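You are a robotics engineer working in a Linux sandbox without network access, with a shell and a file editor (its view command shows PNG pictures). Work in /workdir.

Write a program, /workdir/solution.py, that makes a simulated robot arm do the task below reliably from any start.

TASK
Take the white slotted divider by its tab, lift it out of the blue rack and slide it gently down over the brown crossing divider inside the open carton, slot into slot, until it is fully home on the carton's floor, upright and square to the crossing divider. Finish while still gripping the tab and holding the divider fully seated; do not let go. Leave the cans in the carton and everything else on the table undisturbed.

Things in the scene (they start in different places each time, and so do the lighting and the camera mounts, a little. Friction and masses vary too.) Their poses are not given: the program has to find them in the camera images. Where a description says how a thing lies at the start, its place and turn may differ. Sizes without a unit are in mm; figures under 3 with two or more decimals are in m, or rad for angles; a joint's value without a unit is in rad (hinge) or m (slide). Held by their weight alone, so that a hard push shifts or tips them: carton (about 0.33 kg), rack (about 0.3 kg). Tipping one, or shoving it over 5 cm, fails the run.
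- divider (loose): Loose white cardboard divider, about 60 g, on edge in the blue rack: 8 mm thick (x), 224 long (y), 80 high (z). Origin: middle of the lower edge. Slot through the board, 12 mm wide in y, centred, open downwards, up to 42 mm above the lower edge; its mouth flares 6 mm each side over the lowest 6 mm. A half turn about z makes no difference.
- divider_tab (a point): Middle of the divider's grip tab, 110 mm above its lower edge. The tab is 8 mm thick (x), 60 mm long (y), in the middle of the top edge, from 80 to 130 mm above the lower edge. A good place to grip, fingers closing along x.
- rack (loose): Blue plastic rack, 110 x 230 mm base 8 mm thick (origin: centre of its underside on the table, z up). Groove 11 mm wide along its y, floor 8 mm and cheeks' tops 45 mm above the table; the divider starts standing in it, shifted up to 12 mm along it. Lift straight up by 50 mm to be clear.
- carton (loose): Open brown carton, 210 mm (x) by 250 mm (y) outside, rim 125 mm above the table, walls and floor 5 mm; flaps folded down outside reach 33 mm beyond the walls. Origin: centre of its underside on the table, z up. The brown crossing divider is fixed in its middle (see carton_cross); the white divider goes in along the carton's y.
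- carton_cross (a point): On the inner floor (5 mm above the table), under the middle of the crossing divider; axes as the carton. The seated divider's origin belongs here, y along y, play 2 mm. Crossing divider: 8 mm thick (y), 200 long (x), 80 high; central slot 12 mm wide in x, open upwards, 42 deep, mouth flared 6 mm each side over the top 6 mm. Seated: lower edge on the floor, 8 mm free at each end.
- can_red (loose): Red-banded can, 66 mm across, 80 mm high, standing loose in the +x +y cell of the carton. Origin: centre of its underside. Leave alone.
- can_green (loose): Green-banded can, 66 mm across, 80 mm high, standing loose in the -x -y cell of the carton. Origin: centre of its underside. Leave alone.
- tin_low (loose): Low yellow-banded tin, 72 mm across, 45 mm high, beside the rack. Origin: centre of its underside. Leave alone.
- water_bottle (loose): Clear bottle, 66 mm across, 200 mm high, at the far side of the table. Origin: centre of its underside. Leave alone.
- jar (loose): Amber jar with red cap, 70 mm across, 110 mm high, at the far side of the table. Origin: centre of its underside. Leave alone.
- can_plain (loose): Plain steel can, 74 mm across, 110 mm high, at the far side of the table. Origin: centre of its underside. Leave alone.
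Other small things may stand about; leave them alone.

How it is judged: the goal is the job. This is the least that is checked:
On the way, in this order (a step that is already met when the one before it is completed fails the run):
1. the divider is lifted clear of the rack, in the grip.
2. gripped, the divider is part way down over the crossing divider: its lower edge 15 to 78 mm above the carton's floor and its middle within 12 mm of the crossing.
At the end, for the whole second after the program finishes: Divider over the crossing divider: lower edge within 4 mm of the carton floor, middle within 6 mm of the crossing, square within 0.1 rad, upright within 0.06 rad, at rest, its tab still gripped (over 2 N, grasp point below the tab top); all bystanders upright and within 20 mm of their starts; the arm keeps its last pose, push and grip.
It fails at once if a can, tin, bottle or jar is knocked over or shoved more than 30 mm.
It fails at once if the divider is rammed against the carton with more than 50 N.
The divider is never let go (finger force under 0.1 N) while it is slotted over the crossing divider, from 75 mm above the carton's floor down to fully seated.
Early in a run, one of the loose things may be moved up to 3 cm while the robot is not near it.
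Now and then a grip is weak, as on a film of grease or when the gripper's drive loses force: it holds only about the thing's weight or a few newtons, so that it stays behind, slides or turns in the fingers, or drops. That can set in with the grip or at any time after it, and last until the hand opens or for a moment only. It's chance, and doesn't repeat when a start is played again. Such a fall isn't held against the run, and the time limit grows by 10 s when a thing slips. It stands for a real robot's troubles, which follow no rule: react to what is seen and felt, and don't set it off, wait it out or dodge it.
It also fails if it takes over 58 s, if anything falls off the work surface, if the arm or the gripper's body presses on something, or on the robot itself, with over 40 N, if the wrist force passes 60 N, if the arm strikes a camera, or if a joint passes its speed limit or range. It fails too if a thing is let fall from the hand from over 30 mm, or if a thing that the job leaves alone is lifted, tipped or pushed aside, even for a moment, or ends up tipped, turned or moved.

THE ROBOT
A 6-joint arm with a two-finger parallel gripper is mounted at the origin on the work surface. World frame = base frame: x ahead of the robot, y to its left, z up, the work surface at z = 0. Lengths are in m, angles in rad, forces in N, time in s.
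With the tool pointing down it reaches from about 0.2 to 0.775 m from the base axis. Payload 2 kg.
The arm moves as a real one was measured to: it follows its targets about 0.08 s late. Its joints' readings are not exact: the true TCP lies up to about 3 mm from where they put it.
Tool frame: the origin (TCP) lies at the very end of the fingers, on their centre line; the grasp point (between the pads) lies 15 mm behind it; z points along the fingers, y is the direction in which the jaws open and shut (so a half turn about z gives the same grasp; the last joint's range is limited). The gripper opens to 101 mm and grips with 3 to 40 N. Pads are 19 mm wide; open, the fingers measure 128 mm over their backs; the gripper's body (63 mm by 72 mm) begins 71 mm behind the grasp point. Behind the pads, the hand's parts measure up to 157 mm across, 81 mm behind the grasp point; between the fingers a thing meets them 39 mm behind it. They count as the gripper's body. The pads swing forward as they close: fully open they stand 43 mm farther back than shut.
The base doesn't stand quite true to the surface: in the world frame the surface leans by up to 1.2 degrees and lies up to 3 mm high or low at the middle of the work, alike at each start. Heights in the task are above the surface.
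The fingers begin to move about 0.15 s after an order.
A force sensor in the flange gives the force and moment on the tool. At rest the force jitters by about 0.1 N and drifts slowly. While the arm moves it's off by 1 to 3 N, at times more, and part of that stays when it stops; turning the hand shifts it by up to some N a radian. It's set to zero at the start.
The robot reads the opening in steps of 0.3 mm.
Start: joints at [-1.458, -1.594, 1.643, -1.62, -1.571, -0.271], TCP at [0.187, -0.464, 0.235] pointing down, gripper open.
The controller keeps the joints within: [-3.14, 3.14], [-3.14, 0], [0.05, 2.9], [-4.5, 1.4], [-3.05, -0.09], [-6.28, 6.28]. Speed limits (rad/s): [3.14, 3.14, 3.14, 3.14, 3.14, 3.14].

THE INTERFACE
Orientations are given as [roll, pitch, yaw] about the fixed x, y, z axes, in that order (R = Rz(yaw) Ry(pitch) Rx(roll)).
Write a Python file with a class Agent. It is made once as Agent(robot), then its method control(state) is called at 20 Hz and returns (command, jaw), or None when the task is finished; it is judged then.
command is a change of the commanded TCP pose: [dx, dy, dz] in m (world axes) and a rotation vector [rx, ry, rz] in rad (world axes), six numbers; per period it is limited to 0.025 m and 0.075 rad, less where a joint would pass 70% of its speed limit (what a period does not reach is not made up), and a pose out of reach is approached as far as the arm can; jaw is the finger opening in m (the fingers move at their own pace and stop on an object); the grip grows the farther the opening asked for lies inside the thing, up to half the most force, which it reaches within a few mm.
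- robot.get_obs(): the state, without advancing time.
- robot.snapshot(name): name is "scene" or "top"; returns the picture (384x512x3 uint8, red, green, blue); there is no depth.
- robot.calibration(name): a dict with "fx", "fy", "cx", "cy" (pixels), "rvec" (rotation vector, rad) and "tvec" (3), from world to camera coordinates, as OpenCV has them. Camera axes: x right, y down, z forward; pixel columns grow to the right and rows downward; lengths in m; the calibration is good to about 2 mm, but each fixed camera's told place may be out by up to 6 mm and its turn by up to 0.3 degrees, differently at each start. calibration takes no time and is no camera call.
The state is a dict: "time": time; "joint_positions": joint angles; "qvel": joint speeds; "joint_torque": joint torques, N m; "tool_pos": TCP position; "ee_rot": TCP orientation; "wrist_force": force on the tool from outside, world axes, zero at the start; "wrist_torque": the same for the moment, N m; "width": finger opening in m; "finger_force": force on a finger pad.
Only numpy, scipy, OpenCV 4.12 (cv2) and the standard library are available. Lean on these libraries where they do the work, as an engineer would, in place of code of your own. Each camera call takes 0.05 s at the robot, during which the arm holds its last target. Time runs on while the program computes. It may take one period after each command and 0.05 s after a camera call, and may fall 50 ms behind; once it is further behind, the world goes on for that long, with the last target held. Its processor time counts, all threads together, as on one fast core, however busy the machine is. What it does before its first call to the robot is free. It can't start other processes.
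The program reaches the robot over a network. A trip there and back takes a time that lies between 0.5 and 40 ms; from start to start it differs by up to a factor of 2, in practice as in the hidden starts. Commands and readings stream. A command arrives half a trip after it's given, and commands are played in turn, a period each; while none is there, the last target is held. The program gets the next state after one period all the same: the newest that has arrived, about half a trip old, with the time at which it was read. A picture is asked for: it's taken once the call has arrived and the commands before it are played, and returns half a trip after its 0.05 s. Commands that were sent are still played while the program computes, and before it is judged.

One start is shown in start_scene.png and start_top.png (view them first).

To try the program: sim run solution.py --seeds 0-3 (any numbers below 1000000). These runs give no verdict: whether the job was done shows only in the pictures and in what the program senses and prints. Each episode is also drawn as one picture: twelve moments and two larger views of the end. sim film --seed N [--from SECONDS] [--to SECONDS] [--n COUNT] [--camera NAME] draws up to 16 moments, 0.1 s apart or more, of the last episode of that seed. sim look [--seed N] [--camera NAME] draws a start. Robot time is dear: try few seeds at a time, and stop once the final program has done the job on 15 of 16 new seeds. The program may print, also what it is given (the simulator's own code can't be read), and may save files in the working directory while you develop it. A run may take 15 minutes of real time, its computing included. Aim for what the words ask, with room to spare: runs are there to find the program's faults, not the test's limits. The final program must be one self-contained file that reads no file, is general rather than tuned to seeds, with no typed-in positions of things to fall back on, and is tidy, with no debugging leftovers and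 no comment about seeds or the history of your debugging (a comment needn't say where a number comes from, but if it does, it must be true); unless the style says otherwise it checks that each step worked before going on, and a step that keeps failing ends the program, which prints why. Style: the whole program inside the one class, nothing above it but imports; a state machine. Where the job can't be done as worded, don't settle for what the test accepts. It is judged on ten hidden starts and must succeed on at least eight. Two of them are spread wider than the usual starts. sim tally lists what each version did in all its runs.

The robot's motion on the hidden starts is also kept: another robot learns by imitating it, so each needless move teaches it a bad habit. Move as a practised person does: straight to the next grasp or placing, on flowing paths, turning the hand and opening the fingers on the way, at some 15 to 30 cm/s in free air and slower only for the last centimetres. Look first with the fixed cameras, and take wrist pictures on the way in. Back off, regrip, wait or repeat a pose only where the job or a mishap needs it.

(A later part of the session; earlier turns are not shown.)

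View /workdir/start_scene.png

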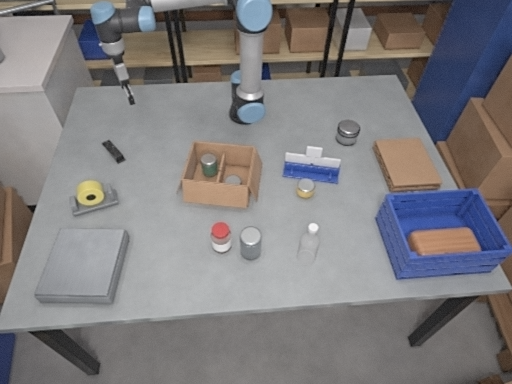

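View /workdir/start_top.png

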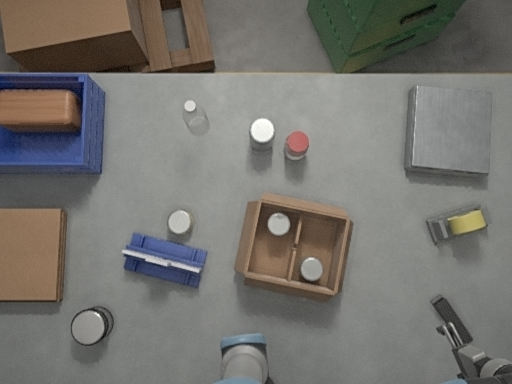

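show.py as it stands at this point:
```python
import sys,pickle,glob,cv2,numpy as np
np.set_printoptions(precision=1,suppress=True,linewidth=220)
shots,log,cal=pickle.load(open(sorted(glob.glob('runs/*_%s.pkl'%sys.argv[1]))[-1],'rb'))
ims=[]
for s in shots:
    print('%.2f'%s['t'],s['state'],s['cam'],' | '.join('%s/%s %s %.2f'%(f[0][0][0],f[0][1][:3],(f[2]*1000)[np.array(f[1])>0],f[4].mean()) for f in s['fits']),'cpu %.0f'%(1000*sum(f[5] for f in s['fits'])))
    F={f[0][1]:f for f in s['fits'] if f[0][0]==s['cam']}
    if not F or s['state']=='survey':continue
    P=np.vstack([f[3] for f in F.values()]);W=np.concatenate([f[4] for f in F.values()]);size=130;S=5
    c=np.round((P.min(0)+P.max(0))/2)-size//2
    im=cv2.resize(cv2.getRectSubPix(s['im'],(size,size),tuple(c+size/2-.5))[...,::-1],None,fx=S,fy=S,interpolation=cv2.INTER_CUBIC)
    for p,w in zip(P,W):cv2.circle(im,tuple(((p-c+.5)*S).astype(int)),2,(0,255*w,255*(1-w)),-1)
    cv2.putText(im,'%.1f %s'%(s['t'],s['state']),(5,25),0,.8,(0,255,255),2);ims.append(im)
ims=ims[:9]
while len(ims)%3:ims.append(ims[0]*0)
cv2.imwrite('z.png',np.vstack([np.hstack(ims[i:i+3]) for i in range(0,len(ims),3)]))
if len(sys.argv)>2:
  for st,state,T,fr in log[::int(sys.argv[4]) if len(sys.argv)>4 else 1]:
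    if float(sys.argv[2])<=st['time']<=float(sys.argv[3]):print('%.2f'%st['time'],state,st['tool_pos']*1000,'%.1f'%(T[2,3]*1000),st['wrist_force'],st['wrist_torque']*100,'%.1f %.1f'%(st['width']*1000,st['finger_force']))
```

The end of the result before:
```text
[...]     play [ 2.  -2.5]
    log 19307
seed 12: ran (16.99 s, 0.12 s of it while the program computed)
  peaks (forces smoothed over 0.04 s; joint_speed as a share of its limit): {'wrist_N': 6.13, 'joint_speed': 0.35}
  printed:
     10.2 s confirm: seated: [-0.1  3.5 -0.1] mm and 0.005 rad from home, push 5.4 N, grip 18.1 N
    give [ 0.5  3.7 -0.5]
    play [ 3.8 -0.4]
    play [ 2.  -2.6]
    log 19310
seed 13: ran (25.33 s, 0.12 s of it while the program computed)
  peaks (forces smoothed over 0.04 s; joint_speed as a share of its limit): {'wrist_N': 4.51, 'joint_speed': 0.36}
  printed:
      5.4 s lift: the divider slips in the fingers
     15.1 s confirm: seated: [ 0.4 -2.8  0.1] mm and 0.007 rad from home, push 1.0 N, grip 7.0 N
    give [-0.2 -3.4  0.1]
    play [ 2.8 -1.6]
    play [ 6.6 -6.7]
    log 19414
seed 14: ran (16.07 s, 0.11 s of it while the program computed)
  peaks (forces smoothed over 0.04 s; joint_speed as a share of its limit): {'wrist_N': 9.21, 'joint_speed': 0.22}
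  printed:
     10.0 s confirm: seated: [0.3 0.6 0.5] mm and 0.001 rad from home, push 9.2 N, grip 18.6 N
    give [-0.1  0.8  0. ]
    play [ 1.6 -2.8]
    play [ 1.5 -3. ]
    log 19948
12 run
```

```bash
cd /workdir; sim tally; python3 show.py 17821 3 11 3;  python3 show.py 19310 7.5 10.3 2; python3 show.py 19414 4 16 2
```

View /workdir/z.png

```text
version 1, probe.py: 16 runs, on seeds 0-15; peak wrist force 0 N, highest fall 0 mm, largest shift of a thing to be left alone 0 mm
version 2, rec.py: 3 runs, on seeds 0-2; peak wrist force 6 N, highest fall 0 mm, largest shift of a thing to be left alone 14 mm
version 3, touch.py: 3 runs, on seeds 12-14; peak wrist force 12 N, highest fall 0 mm, largest shift of a thing to be left alone 0 mm
version 4, dev.py: 4 runs, on seeds 0-3; peak wrist force 12 N, highest fall 0 mm, largest shift of a thing to be left alone 2 mm
version 5, dev.py: 12 runs, on seeds 3-14; peak wrist force 9 N, highest fall 0 mm, largest shift of a thing to be left alone 3 mm
The program as it stands hasn't run.
0.00 survey top  cpu 0
0.05 survey scene t/car [ 2.2  1.7 13. ] 0.68 | t/car [0.  0.  0.4] 0.68 | s/car [ 2.9  4.  -0.3] 0.55 | t/div [ 1.3 16.6 30.2] 0.76 | t/div [ 0.  -0.1  0.1] 0.76 | s/div [ 1.2 -3.7  4.1] 0.76 cpu 44
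2.28 reach scene s/fin [ 2.2 -7.2] 0.91 | s/div [-0.1 -0.7  2.7] 0.69 | s/div [-0.1 -0.7  2.7] 0.69 cpu 10
3.18 grip scene s/car [-0.5  0.1 -0.3] 0.55 | s/car [-0.5  0.1 -0.3] 0.55 cpu 27
3.88 lift scene s/fin [ 0.1 -1.3] 0.96 | s/div [-1.2  0.5  4.5] 0.66 | s/div [-1.2  0.5  4.5] 0.66 cpu 16
6.23 aim scene s/fin [ 1.  -0.1] 0.91 | s/div [ 0.6  0.9 -7.9] 0.70 | s/div [ 0.6  0.9 -7.9] 0.70 | s/car [ 0.9 -0.6  2.4] 0.49 | s/car [ 0.9 -0.6  2.4] 0.49 cpu 28
9.94 confirm scene s/fin [ 0.5 -1.9] 0.63 | s/div [-0.2  4.3  2.3] 0.67 | s/div [-0.3 -0.  -0.6] 0.65 cpu 12
3.13 grip [ 563.8 -265.8  101.1] 100.6 [ 0.2  0.2 -0.3] [ 0.9 -0.9 -0.2] 36.1 0.0
3.33 grip [ 563.9 -265.9  100.6] 100.6 [0.1 0.8 0.5] [ 1.   1.2 -1.2] 24.7 0.0
3.48 lift [ 564.  -265.9  100.7] 101.5 [-0.1 -0.2  1.1] [-20.5   1.9  -1.2] 7.4 17.4
3.63 lift [ 563.8 -265.8  102.8] 112.0 [ 0.8  0.6 -1.4] [-2.   0.6 -3.6] 7.4 17.4
3.78 lift [ 563.9 -265.8  113.9] 124.5 [ 0.3  0.4 -0.4] [-3.9 -2.7 -0.9] 7.4 15.9
3.98 lift [ 564.1 -265.9  128.6] 141.6 [ 1.   0.8 -1.9] [-2.6 -2.9 -1.8] 7.4 15.2
4.13 carry [ 563.9 -265.6  146. ] 169.5 [ 0.7  1.7 -1.8] [-1.5 -1.9 -2.9] 7.4 15.2
4.28 carry [ 564.  -265.5  175.4] 207.9 [-0.3  0.6 -1.6] [-7.1 -3.3 -3.4] 7.4 15.2
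4.43 carry [ 563.7 -258.9  214. ] 242.1 [ 0.4 -1.7 -0.4] [-23.2  -3.6  -1.2] 7.4 15.2
4.58 carry [ 561.8 -233.   245. ] 255.8 [ 0.3 -1.6  0.6] [-14.2  -1.7  -1.9] 7.4 15.2
4.73 carry [ 558.5 -193.5  256. ] 256.5 [ 0.3 -0.5 -0.6] [-0.9 -1.5  0.4] 7.4 15.2
4.88 carry [ 555.  -151.7  256.6] 256.5 [-0.2  1.6 -1. ] [ 0.6 -2.4  0.7] 7.4 15.2
5.03 carry [ 551.5 -110.1  256.5] 256.5 [-1.2 -1.7 -0.5] [-0.6 -0.5 -0.9] 7.4 15.2
5.18 carry [548.  -68.5 256.5] 256.5 [-0.8  1.1 -1.4] [-2.4 -3.3 -1.7] 7.4 15.2
5.33 carry [544.6 -26.8 256.5] 256.5 [ 1.2 -0.5 -0.6] [ 0.6  1.3 -3. ] 7.4 15.2
5.48 carry [541.1  14.8 256.5] 256.5 [ 0.2  0.4 -0.7] [ 0.2 -0.9  0.9] 7.4 15.2
5.63 carry [537.7  56.4 256.5] 256.5 [ 0.6  0.9 -0.6] [-0.4 -0.4 -0.4] 7.4 15.2
5.78 carry [534.2  98.  256.5] 255.7 [ 0.7  0.6 -1.4] [ 1.5 -1.6 -0.9] 7.4 15.2
5.93 carry [530.9 138.6 255. ] 250.5 [0.4 1.7 0.3] [11.6  1.7 -1.9] 7.4 15.2
6.08 carry [528.3 168.9 249. ] 240.2 [-0.1  1.8  0. ] [17.7  1.2 -0.3] 7.4 15.2
6.23 insert [527.  182.5 238.6] 232.4 [-0.1  1.2 -0.7] [11.4  1.2 -1.9] 7.4 15.2
6.44 insert [527.1 183.2 230.4] 220.3 [-0.2  0.9  0.7] [ 2.6 -0.6 -4. ] 7.4 15.2
6.59 insert [527.  181.9 218. ] 206.8 [ 0.1  1.  -0.1] [-1.4  1.1 -2.3] 7.4 15.2
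6.74 insert [527.  181.8 204.5] 193.3 [ 0.1  1.  -0.1] [-1.8 -1.1 -2.4] 7.4 15.2
6.89 insert [527.  181.8 191. ] 179.8 [0.4 1.  0. ] [-0.9  0.6 -4.1] 7.4 15.2
7.04 insert [526.9 181.7 177.5] 166.6 [ 0.8  1.3 -0.3] [-1.7  0.4 -1.2] 7.4 15.2
7.19 insert [526.9 181.7 164.5] 154.7 [ 0.3  0.5 -1.2] [-4.5  0.5 -3.8] 7.4 15.2
7.34 insert [526.8 181.7 152.9] 144.6 [0.2 0.9 0. ] [-0.8  1.  -3.5] 7.4 15.2
7.49 insert [526.8 181.6 143.2] 137.5 [0.1 0.8 0.3] [ 1.4  0.5 -0.1] 7.4 15.2
7.64 insert [526.8 181.6 136.6] 132.7 [ 0.2  0.5 -0.2] [ 1.6 -0.2 -2.9] 7.4 15.2
7.79 insert [526.8 181.6 131.9] 128.2 [ 0.4  1.  -0.5] [-2.2  0.5 -3.7] 7.4 15.2
7.94 insert [526.8 181.6 127.4] 123.0 [0.  0.7 0.8] [-0.3  1.1 -3.1] 7.4 15.2
8.09 insert [526.8 181.6 121.6] 114.9 [0.3 1.4 0.3] [ 0.5 -0.6 -3.5] 7.4 15.2
8.24 insert [526.8 181.5 113.5] 106.8 [-0.3  1.3  0.4] [ 0.6 -0.5 -3.4] 7.4 15.2
8.39 insert [526.7 181.5 105.8] 101.5 [-0.   1.3 -0.4] [-2.9  1.9 -2.6] 7.4 15.2
8.54 insert [526.7 181.5 100.8] 98.5 [-0.1  0.7 -0.5] [ 0.7  0.4 -1.3] 7.4 15.2
8.69 insert [526.7 181.5  98.2] 97.2 [0.1 1.  0.3] [ 0.6  0.6 -2.3] 7.4 15.2
8.84 insert [526.7 181.5  97.1] 96.5 [-0.4  0.5 -0.3] [-0.9  0.9 -1.7] 7.4 15.2
8.99 insert [526.7 181.5  96.3] 95.7 [-0.1  0.7  0.1] [-0.   1.4 -2.5] 7.4 15.2
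9.14 insert [526.8 181.5  95.7] 95.1 [0.4 0.6 2.2] [ 2.1  8.2 -2.9] 7.4 15.1
9.29 insert [526.8 181.5  95.1] 94.4 [0.1 0.3 1.5] [ 0.8  7.  -0.6] 7.4 15.1
9.44 insert [526.8 181.5  94.4] 93.7 [0.2 0.4 1.7] [ 1.1  9.1 -1. ] 7.4 15.1
9.59 insert [526.8 181.5  93.7] 92.9 [0.2 0.7 1.4] [ 1.6  6.8 -1.9] 7.4 15.1
9.74 insert [526.8 181.5  92.9] 92.2 [-0.   0.7  1.7] [ 1.1 10.6 -2.4] 7.4 15.1
9.89 insert [526.8 181.5  92.3] 92.2 [-0.3  1.   1.9] [ 1.3  6.6 -2.3] 7.4 15.1
10.09 confirm [526.7 181.5  92.6] 94.6 [-0.6  1.  -0.5] [-0.5  0.3 -0.7] 7.4 14.8
10.24 confirm [526.7 181.5  95. ] 96.2 [ 0.4  0.3 -0.7] [-2.7 -0.6 -2.5] 7.4 14.8
10.39 confirm [526.8 181.5  96.1] 96.2 [ 0.5  1.1 -0.4] [-1.9 -1.1 -2. ] 7.4 14.8
10.54 confirm [526.7 181.5  96.1] 96.2 [ 0.3  1.1 -0.9] [-3.6 -1.1 -3.2] 7.4 14.8
10.69 confirm [527.  181.4  96.1] 96.2 [-0.   1.1 -1. ] [-3.7 -0.1 -2.1] 7.4 14.8
10.84 confirm [527.6 181.3  96.1] 96.2 [ 0.3  0.7 -0.6] [-1.4  0.2 -3.2] 7.4 14.8
10.99 confirm [528.1 181.1  96.1] 96.2 [-0.9  1.1  0.6] [ 5.5 35.8 -2.6] 7.4 14.9
0.00 survey top  cpu 0
0.05 survey scene t/car [ 0.9  0.6 36.4] 0.70 | t/car [-0. -0.  0.] 0.71 | s/car [ 8.   1.7 -0.9] 0.56 | t/div [  8.6 -17.4  41.6] 0.87 | t/div [ 0.  -0.2  0.2] 0.87 | s/div [ 0.1 -0.2 -1.7] 0.73 cpu 38
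3.38 reach scene s/fin [ 1.6 -4.4] 0.86 | s/div [ 0.  -0.1 -2.4] 0.67 | s/div [ 0.  -0.1 -2.4] 0.67 cpu 8
4.28 grip scene s/car [ 0.1 -0.1 -2.5] 0.57 | s/car [ 0.1 -0.1 -2.5] 0.57 cpu 20
4.98 lift scene s/fin [ 0.1 -1.5] 0.93 | s/div [ 1.1 -1.9 -4.3] 0.56 | s/div [ 1.1 -1.9 -4.3] 0.56 cpu 16
7.19 aim scene s/fin [-0.6  0.9] 0.73 | s/div [ 2.1 -0.5 -0.3] 0.66 | s/div [ 2.1 -0.5 -0.3] 0.66 | s/car [-1.  -0.3 -0.5] 0.55 | s/car [-1.  -0.3 -0.5] 0.55 cpu 40
10.14 confirm scene s/fin [-0.8  1.4] 0.87 | s/div [ 4.5  1.  -6.5] 0.59 | s/div [ 4.5  1.  -6.5] 0.59 cpu 12
7.54 insert [ 546.8 -218.4  219.7] 208.5 [ 0.2  0.7 -0.2] [-5.1 -3.9 -0.1] 7.4 17.2
7.64 insert [ 546.7 -218.5  210.7] 199.5 [-0.8  0.8  0.1] [-6.  -6.6  2. ] 7.4 17.2
7.74 insert [ 546.7 -218.5  201.7] 190.5 [-0.6  0.6 -0. ] [-4.7 -3.9  2. ] 7.4 17.2
7.84 insert [ 546.7 -218.5  192.7] 181.5 [-0.3  0.6 -0.7] [-3.5 -3.   2.2] 7.4 17.2
7.94 insert [ 546.7 -218.6  183.7] 172.6 [-0.5  1.   0.2] [-4.6 -6.6  2.8] 7.4 17.2
8.04 insert [ 546.7 -218.6  174.7] 164.2 [-0.8  1.3 -0.5] [-5.6 -4.2  2.4] 7.4 17.2
8.14 insert [ 546.6 -218.6  166.2] 156.4 [-0.9  0.3 -0.5] [-6.  -6.6  0.9] 7.4 17.2
8.24 insert [ 546.6 -218.6  158.3] 149.3 [-0.   1.5 -0.7] [-6.  -5.4  2.3] 7.4 17.2
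8.34 insert [ 546.6 -218.6  151. ] 143.6 [-0.8  0.8 -0.7] [-4.1 -6.9 -0.7] 7.4 17.2
8.44 insert [ 546.5 -218.6  144.9] 139.3 [-0.6  1.2 -0.3] [-7.  -4.7  1.2] 7.4 17.2
8.54 insert [ 546.5 -218.7  140.2] 135.9 [-0.3  1.1 -0.6] [-5.9 -3.1  1.4] 7.4 17.2
8.64 insert [ 546.6 -218.7  136.7] 132.9 [-0.2  1.2 -0.1] [-6.9 -4.3  4.6] 7.4 17.2
8.74 insert [ 546.6 -218.7  133.6] 129.9 [-0.2  1.5 -0.2] [-7.1 -5.4  4.6] 7.4 17.2
8.84 insert [ 546.6 -218.7  130.6] 126.8 [-1.2  1.1 -0.2] [-6.2 -8.  -0.2] 7.4 17.2
8.94 insert [ 546.6 -218.7  127.5] 122.1 [-0.5  0.7  0.2] [-6.3 -4.9  2.8] 7.4 17.2
9.04 insert [ 546.6 -218.8  123.3] 116.6 [-0.3  1.1  0.6] [-8.7 -6.9  2.6] 7.4 17.2
9.14 insert [ 546.5 -218.8  118. ] 111.1 [ 0.1  0.8 -0.3] [-6.1 -3.4  2.3] 7.4 17.2
9.24 insert [ 546.5 -218.8  112.5] 106.4 [-0.5  0.6 -0.4] [-3.4 -5.   0.7] 7.4 17.2
9.34 insert [ 546.5 -218.8  107.5] 103.2 [-0.5  1.  -0.5] [-3.7 -4.6  1. ] 7.4 17.2
9.44 insert [ 546.5 -218.8  103.9] 101.0 [-0.6  0.6 -0.5] [-1.3 -3.7  0.2] 7.4 17.2
9.54 insert [ 546.5 -218.8  101.4] 99.7 [-0.2  0.7 -0.2] [-3.4 -5.2  0.7] 7.4 17.2
9.64 insert [ 546.5 -218.8   99.9] 99.0 [-0.3  0.7 -0.1] [-5.6 -5.1  0.9] 7.4 17.2
9.74 insert [ 546.5 -218.8   99. ] 98.5 [-0.5  1.  -0.1] [-6.1 -6.9  2.1] 7.4 17.2
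9.84 insert [ 546.5 -218.8   98.5] 98.0 [-0.6  0.9 -0.1] [-6.2 -4.4  0.3] 7.4 17.2
9.94 insert [ 546.6 -218.8   98.1] 97.5 [-0.5  1.7  1.9] [18.5 -6.3 -0.7] 7.4 17.5
10.04 insert [ 546.7 -218.7   97.9] 97.5 [-1.1  2.7  6.7] [45.3 21.7 -0.7] 7.4 18.1
10.14 confirm [ 546.8 -218.7   97.9] 98.1 [-1.   2.9  6.3] [49.5 25.5  0.5] 7.4 18.1
10.29 confirm [ 546.6 -218.7   98.1] 99.9 [-0.6  0.6 -0.6] [-19.1   4.9   0.6] 7.4 17.3
0.00 survey top  cpu 0
0.05 survey scene t/car [ 4.9 -3.7  6.8] 0.68 | t/car [-0.  0. -0.] 0.68 | s/car [-2.2 -1.4  0.3] 0.44 | t/div [ -1.2  -3.1 -17.3] 0.66 | t/div [-0.  0. -0.] 0.66 | s/div [-0.5 -1.  -3.1] 0.76 cpu 28
3.72 reach scene s/fin [ 4.2 -2. ] 0.77 | s/div [-0.2 -0.1 -3.4] 0.58 | s/div [-0.2 -0.1 -3.4] 0.58 cpu 10
4.62 grip scene s/car [0.1 0.1 0.9] 0.47 | s/car [0.1 0.1 0.9] 0.47 cpu 20
5.33 lift scene s/fin [-0.2 -1.3] 0.98 | s/div [ -4.9   2.6 -52.3] 0.49 | s/div [ 3.2 -1.9 28.5] 0.48 cpu 23
7.42 reach scene s/fin [0.8 0.2] 0.80 | s/div [ 2.  -0.9  4.6] 0.61 | s/div [ 2.  -0.9  4.6] 0.61 cpu 4
8.32 grip scene s/car [ 0.3 -0.   0.1] 0.46 | s/car [ 0.3 -0.   0.1] 0.46 cpu 24
9.03 lift scene s/fin [-0.2 -0.5] 0.94 | s/div [-0.3 -1.  -3.8] 0.53 | s/div [-0.3 -1.  -3.8] 0.53 cpu 15
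11.43 aim scene s/fin [-1.3 -2.4] 0.89 | s/div [ 4.5 -2.4 25.4] 0.57 | s/div [ 4.5 -2.  19.9] 0.59 | s/car [-3.3 -0.5 -1.9] 0.45 | s/car [-3.3 -0.5 -1.9] 0.45 cpu 32
15.08 confirm scene s/fin [-0.3 -5.8] 0.67 | s/div [-2.8  4.1  7.7] 0.64 | s/div [-0.1  0.  -1.1] 0.63 cpu 16
4.08 grip [518.9 295.5 146.2] 133.6 [0.6 1.4 0.3] [ 0.9 -0.2 -2.5] 36.1 0.0
4.17 grip [518.9 295.4 136.6] 122.0 [ 1.4  2.1 -0.1] [ 1.9 -2.5 -0. ] 36.1 0.0
4.28 grip [518.8 295.3 125. ] 110.4 [0.3 1.1 0.3] [ 3.4 -0.5 -2.6] 36.1 0.0
4.38 grip [518.7 295.3 113.4] 101.9 [0.8 1.5 0.3] [ 2.8 -1.2 -3. ] 36.1 0.0
4.47 grip [518.6 295.2 103.9] 99.1 [ 1.   1.2 -0.3] [ 3.  -1.7 -0.4] 36.1 0.0
4.58 grip [518.5 295.2  99.6] 99.1 [1.4 1.6 0.4] [ 2.1 -2.7 -3.3] 36.1 0.0
4.72 grip [518.7 295.2  99.1] 99.1 [0.8 1.9 0.3] [ 3.2 -2.2 -1.2] 31.0 0.0
4.83 grip [518.7 295.2  99.1] 99.1 [1.1 1.7 0.3] [ 1.4 -0.3 -0.3] 18.2 0.0
4.92 lift [518.7 295.3  99.2] 99.9 [0.8 2.1 1. ] [ 6.6  5.9 -7.2] 7.4 17.2
5.03 lift [518.6 295.2  99.7] 106.3 [ 1.   1.7 -0.8] [ 2.1 -1.3 -1.3] 7.4 17.6
5.12 lift [518.5 295.2 104.3] 114.6 [ 1.3  1.6 -1.2] [ 0.9  0.2 -2.7] 7.4 17.6
5.22 lift [518.6 295.2 112.4] 122.9 [ 1.4  1.6 -1.4] [-0.3 -1.3 -1.3] 7.4 17.6
5.33 put_back [518.7 295.3 120.7] 124.0 [ 1.5  1.7 -0.6] [ 0.5 -0.7 -2.7] 7.4 17.6
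5.47 put_back [519.  295.4 125.3] 117.7 [ 0.7  2.5 -0.1] [ 3.2  8.4 -1.9] 7.4 17.6
5.58 put_back [518.8 295.3 119.3] 111.4 [1.6 1.7 0.2] [ 2.4 -0.5 -1.2] 7.4 17.6
5.67 put_back [518.7 295.2 113. ] 105.2 [ 1.   1.3 -0.4] [ 0.6 -0.4 -2.4] 7.4 17.6
5.78 put_back [518.6 295.1 106.7] 99.6 [ 1.8  1.9 -0.7] [-2.3  1.6 -3.1] 7.4 17.6
5.88 let_go [518.5 295.  100.9] 98.8 [1.3 2.4 2. ] [ 3.  -1.3 -1.1] 7.4 18.0
5.97 let_go [518.7 295.1  99.1] 98.8 [0.3 3.5 5.1] [23.1 16.4 -1.4] 7.4 18.4
6.08 let_go [518.6 295.   98.9] 98.8 [0.7 2.  0.6] [-2.1  1.5 -1.2] 12.5 0.0
6.17 let_go [518.6 295.   98.8] 98.8 [0.6 2.2 0.8] [-2.4  0.6 -1. ] 25.0 0.0
6.28 let_go [518.6 295.   98.8] 99.6 [0.6 2.2 0.9] [-0.9 -0.8  0. ] 35.8 0.0
6.38 let_go [518.5 295.   99.3] 106.0 [1.  1.8 0.3] [-1.7 -1.1 -0.9] 36.1 0.0
6.47 let_go [518.4 295.  104.2] 118.8 [ 1.3  1.4 -1.8] [-5.1  0.2 -2.3] 36.1 0.0
6.58 let_go [518.5 295.  115.2] 134.3 [ 1.4  1.1 -1.2] [-4.9  1.2 -1.8] 36.1 0.0
6.67 let_go [518.7 295.2 130.3] 149.3 [ 1.1  1.8 -1.4] [-3.6 -0.  -3.3] 36.1 0.0
6.78 let_go [518.9 295.4 145.5] 158.9 [ 1.7  1.2 -0.5] [ 0.8 -1.5 -2.2] 36.1 0.0
6.88 let_go [519.  295.6 156.7] 162.1 [0.8 2.  0.4] [ 1.1  0.2 -1.9] 36.1 0.0
6.97 reach [519.  295.6 161.6] 165.3 [ 1.   1.3 -0.1] [ 1.  -1.1 -2.6] 36.1 0.0
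7.08 reach [518.8 295.5 164.4] 174.9 [ 1.5  1.6 -1. ] [ 0.5  0.1 -4.2] 36.1 0.0
7.17 reach [518.7 295.5 172.3] 183.2 [ 0.8  1.6 -0.5] [-1.3 -1.9 -2.6] 36.1 0.0
7.28 reach [519.4 295.7 181.6] 169.4 [1.2 1.6 3.3] [ 1.4 -2.2 -3.8] 36.1 0.0
7.38 reach [519.1 295.6 173. ] 162.1 [1.2 0.7 0.8] [ 2.4 -1.2 -3.5] 36.1 0.0
7.53 grip [518.7 295.4 162.1] 155.9 [1.3 1.5 1.5] [ 2.9  0.9 -0.6] 36.1 0.0
7.62 grip [519.3 295.3 157.6] 147.9 [0.7 1.5 1.4] [ 1.9 -0.7 -2.4] 36.1 0.0
7.72 grip [519.6 294.8 149.8] 139.3 [1.8 2.1 0.8] [ 1.8 -2.8 -2.1] 36.1 0.0
7.83 grip [519.9 294.7 141.7] 127.7 [1.2 2.3 1. ] [ 1.8 -2.2 -0.6] 36.1 0.0
7.92 grip [519.8 294.7 130.7] 116.0 [1.8 1.5 0.5] [ 2.4 -0.6 -4. ] 36.1 0.0
8.03 grip [519.7 294.6 119. ] 105.3 [1.5 1.5 0.9] [ 2.4 -1.  -2.5] 36.1 0.0
8.12 grip [519.6 294.6 107.9] 99.7 [1.  1.8 0.1] [ 1.7 -1.8 -4.1] 36.1 0.0
8.22 grip [519.5 294.5 100.9] 98.9 [ 1.3  1.7 -0.3] [ 3.8 -1.8 -2.8] 36.1 0.0
8.32 grip [519.5 294.5  98.9] 98.9 [1.5 2.1 0.4] [ 0.9 -2.8 -3.3] 36.1 0.0
8.48 grip [519.6 294.5  98.9] 98.9 [1.7 2.  0.2] [ 2.  -2.2 -4. ] 23.6 0.0
8.58 grip [519.7 294.6  98.9] 98.9 [1.9 2.1 0.6] [ 0.3  0.1 -2.4] 10.8 0.0
8.68 lift [519.7 294.6  99.1] 102.2 [ 2.   1.7 -0. ] [-0.3 -2.5 -3.4] 7.4 17.2
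8.78 lift [519.5 294.5 101.1] 110.3 [ 1.4  2.1 -1. ] [ 1.8 -2.9 -4.7] 7.4 17.2
8.88 lift [519.5 294.5 108.1] 118.6 [ 0.6  1.7 -0.7] [ 0.5 -0.7  0.1] 7.7 7.7
8.98 lift [519.6 294.6 116.4] 126.9 [ 0.4  1.9 -1. ] [ 0.9 -0.6 -2.8] 7.7 7.0
9.13 lift [519.8 294.7 126.9] 139.9 [ 1.1  1.1 -1.2] [ 1.8 -3.2 -1.5] 7.7 7.0
9.23 carry [519.4 294.6 136.3] 157.7 [ 1.1  1.3 -2.2] [-1.4 -0.2 -1.8] 7.7 6.9
9.33 carry [519.7 294.7 153.2] 179.7 [ 0.7  1.6 -2. ] [-2.3 -2.  -0.4] 7.7 6.9
9.43 carry [519.8 294.6 173.9] 206.8 [ 0.6  1.7 -1.7] [ 3.1 -1.8 -1.7] 7.7 6.9
9.53 carry [519.9 292.5 199.7] 232.1 [ 1.3  0.8 -0.5] [14.4 -1.  -4.4] 7.7 7.0
9.63 carry [520.1 283.2 225.7] 249.6 [1.  3.8 0.2] [22.5 -1.3 -3. ] 7.7 7.0
9.73 carry [520.2 264.1 245.4] 257.0 [0.9 3.  2.3] [18.1  0.  -2.1] 7.7 7.0
9.83 carry [520.2 238.4 255.4] 258.0 [1.7 3.2 1.1] [ 4.9 -1.4 -2.7] 7.7 7.0
9.93 carry [520.1 210.6 257.9] 258.0 [1.2 2.  0.7] [ 0.8 -1.1 -0.7] 7.7 7.0
10.03 carry [519.9 182.5 258. ] 258.0 [1.  3.  0.1] [ 1.6 -0.1 -1.1] 7.7 7.0
10.13 carry [519.9 154.5 258. ] 258.0 [ 1.4  1.6 -0.6] [ 1.4  0.7 -1.8] 7.7 7.0
10.23 carry [519.8 126.5 258. ] 258.0 [ 1.8  3.1 -0.8] [ 1.7 -0.4 -2. ] 7.7 7.0
10.33 carry [519.8  98.4 258. ] 258.0 [-0.2  0.7 -0.4] [-0.2 -0.6 -0.9] 7.7 7.0
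10.43 carry [519.7  70.4 258. ] 258.0 [ 1.   1.7 -0.6] [ 3.2  1.  -2.5] 7.7 7.0
10.53 carry [519.7  42.4 258. ] 258.0 [0.1 2.  1.3] [ 1.3 -1.9 -3.5] 7.7 7.0
10.63 carry [519.6  14.4 258. ] 258.0 [ 1.9  0.7 -0.4] [ 0.2  1.  -1.9] 7.7 7.0
10.73 carry [519.6 -13.7 258. ] 258.0 [ 1.   2.9 -0. ] [ 2.4 -1.2 -3.2] 7.7 7.0
10.83 carry [519.6 -41.7 258. ] 258.0 [ 0.8  2.3 -1.1] [ 1.2 -2.5 -0.2] 7.7 7.0
10.93 carry [519.5 -69.7 257.9] 257.8 [0.9 2.  0.7] [ 0.4 -1.6 -2.6] 7.7 7.0
11.03 carry [519.5 -97.8 257.8] 256.0 [ 0.8  2.7 -0.5] [ 2.4 -1.9 -1.2] 7.7 7.0
11.13 carry [ 519.4 -124.8  256.5] 252.1 [ 1.1  0.7 -0.3] [-11.   -0.5  -3. ] 7.7 7.0
11.23 carry [ 519.3 -147.1  253. ] 245.6 [ 1.6  1.2 -0.3] [-14.7  -0.4  -1.5] 7.7 7.0
11.33 carry [ 519.2 -162.4  247.2] 238.4 [1.3 0.7 0.6] [-15.4  -0.3  -1.9] 7.7 7.0
11.43 insert [ 519.1 -169.5  240. ] 234.0 [ 1.9  0.7 -0.4] [-12.4  -0.5  -1.7] 7.7 7.0
11.58 insert [ 518.7 -171.   234.6] 226.6 [1.5 1.7 0.5] [ 0.9 -5.3 -2.9] 7.7 7.0
11.68 insert [ 516.6 -171.9  228.5] 218.1 [1.1 0.5 0. ] [ 4.5 -2.2 -2.7] 7.7 7.0
11.78 insert [ 514.7 -172.6  220.3] 209.1 [0.4 1.8 0.5] [ 3.8  1.6 -2.8] 7.7 7.0
11.88 insert [ 514.5 -172.7  211.3] 200.1 [ 1.5  0.9 -0.5] [ 3.9  0.1 -2.2] 7.7 7.0
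11.98 insert [ 514.4 -172.7  202.3] 191.1 [ 1.2  1.  -0.8] [ 3.  -0.7 -3. ] 7.7 7.0
12.08 insert [ 514.4 -172.7  193.3] 182.1 [ 1.2  1.  -0.4] [ 3.8  0.  -1.7] 7.7 7.0
12.18 insert [ 514.4 -172.8  184.3] 173.1 [1.7 1.6 0.7] [ 4.  -1.4 -3.1] 7.7 7.0
12.28 insert [ 514.4 -172.8  175.3] 164.7 [1.2 1.3 0.6] [ 3.8 -1.7 -3.7] 7.7 7.0
12.38 insert [ 514.3 -172.8  166.8] 157.0 [ 1.1  1.4 -0.1] [ 2.4 -2.  -2.1] 7.7 7.0
12.48 insert [ 514.3 -172.8  158.9] 149.9 [ 1.6  1.9 -0. ] [ 3.3 -1.4 -4.2] 7.7 7.0
12.58 insert [ 514.3 -172.8  151.6] 144.2 [ 1.6  1.4 -0.7] [ 2.6 -1.4 -3.5] 7.7 7.0
12.68 insert [ 514.2 -172.8  145.5] 139.8 [ 1.   1.1 -0.2] [ 2.2 -1.1 -2.3] 7.7 7.0
12.78 insert [ 514.2 -172.9  140.8] 136.5 [ 1.3  1.7 -0. ] [ 4.1 -0.4 -2.4] 7.7 7.0
12.88 insert [ 514.3 -172.9  137.3] 133.5 [1.6 1.5 0.3] [ 3.7 -0.8 -3.1] 7.7 7.0
12.98 insert [ 514.3 -172.9  134.2] 130.5 [1.2 2.2 0.6] [ 4.6 -1.  -3.2] 7.7 7.0
13.08 insert [ 514.3 -172.9  131.2] 127.3 [0.9 1.2 0.5] [ 3.9  0.2 -1.6] 7.7 7.0
13.18 insert [ 514.3 -172.9  128.1] 122.7 [ 1.   1.  -0.1] [ 2.4 -2.3 -2.5] 7.7 7.0
13.28 insert [ 514.3 -173.   123.9] 117.2 [1.3 1.3 0.8] [ 3.1 -2.  -2.8] 7.7 7.0
13.38 insert [ 514.2 -173.   118.6] 111.7 [ 1.1  1.5 -0.1] [ 3.1 -1.2 -1.4] 7.7 7.0
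13.48 insert [ 514.2 -173.   113.1] 107.0 [ 1.   1.3 -0. ] [ 4.1 -0.6 -1.4] 7.7 7.0
13.58 insert [ 514.2 -173.   108.1] 103.7 [ 0.7  1.5 -0.7] [ 2.5 -1.6 -3.4] 7.7 7.0
13.68 insert [ 514.2 -173.   104.5] 101.6 [1.  1.7 0.4] [ 3.8 -0.7 -2. ] 7.7 7.0
13.78 insert [ 514.2 -173.   102. ] 100.3 [ 1.6  1.6 -0.1] [ 2.6 -1.6 -3. ] 7.7 7.0
13.88 insert [ 514.2 -173.   100.5] 99.5 [ 0.9  1.6 -0. ] [ 4.2 -2.4 -4. ] 7.7 7.0
13.98 insert [ 514.2 -173.    99.6] 99.0 [ 0.9  1.5 -0.1] [ 2.3 -1.  -1.3] 7.7 7.0
14.08 insert [ 514.2 -173.    99.1] 98.5 [0.7 1.3 0.1] [ 2.4 -2.5 -2.5] 7.7 7.0
14.18 insert [ 514.2 -173.    98.6] 98.0 [1.2 1.5 0. ] [ 2.7 -2.  -3.2] 7.7 7.0
14.28 insert [ 514.2 -173.    98.1] 97.5 [ 1.1  1.4 -0.3] [ 2.6 -1.7 -2.5] 7.7 7.0
14.38 insert [ 514.2 -173.    97.7] 97.0 [1.5 1.7 1.1] [ 4.   3.3 -2.6] 7.7 7.1
14.48 insert [ 514.2 -173.1   97.2] 96.5 [1.3 1.6 0.6] [ 0.7  4.8 -2. ] 7.7 7.1
14.58 insert [ 514.2 -173.1   96.7] 96.0 [1.5 1.7 0.4] [ 1.1  4.  -4.4] 7.7 7.0
14.68 insert [ 514.2 -173.1   96.2] 95.5 [1.5 1.4 0.2] [ 1.   3.6 -3.5] 7.7 7.0
14.78 insert [ 514.2 -173.1   95.7] 95.0 [1.7 1.1 0.6] [ 2.9  2.7 -4.5] 7.7 7.0
14.88 insert [ 514.2 -173.1   95.2] 94.5 [0.9 1.1 0.9] [ 4.8  3.3 -2.4] 7.7 7.0
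14.98 insert [ 514.2 -173.1   94.7] 94.5 [0.8 1.3 1. ] [ 1.4  3.4 -1.2] 7.7 7.0
15.08 confirm [ 514.2 -173.1   94.6] 95.1 [0.5 1.5 1. ] [ 2.6  3.5 -0.6] 7.7 7.0
15.23 confirm [ 514.1 -173.    94.9] 97.0 [ 1.2  1.6 -0.5] [ 1.3  0.1 -1.6] 7.7 6.8
15.33 confirm [ 514.2 -173.    96.4] 98.5 [ 1.1  1.4 -0.4] [ 1.7 -0.7 -2.2] 7.7 6.8
15.43 confirm [ 514.2 -173.    98.1] 98.5 [ 1.2  1.6 -0.3] [ 1.5  0.5 -2.9] 7.7 6.8
15.53 confirm [ 514.2 -173.    98.5] 98.5 [ 1.2  1.8 -0.5] [ 0.5 -1.4 -3.3] 7.7 6.8
15.63 confirm [ 514.2 -173.    98.5] 98.5 [ 1.3  1.4 -0.9] [ 1.3  0.2 -3. ] 7.7 6.8
15.73 confirm [ 514.2 -173.    98.5] 98.5 [ 0.9  1.3 -0.5] [-0.7 -1.4 -2.7] 7.7 6.8
15.83 confirm [ 514.5 -173.    98.5] 98.5 [ 1.1  1.4 -0.7] [ 2.2  0.3 -2.3] 7.7 6.8
15.93 confirm [ 514.9 -173.1   98.5] 98.5 [ 0.6  1.4 -0.8] [ 0.4  0.6 -0.3] 7.7 6.8
```

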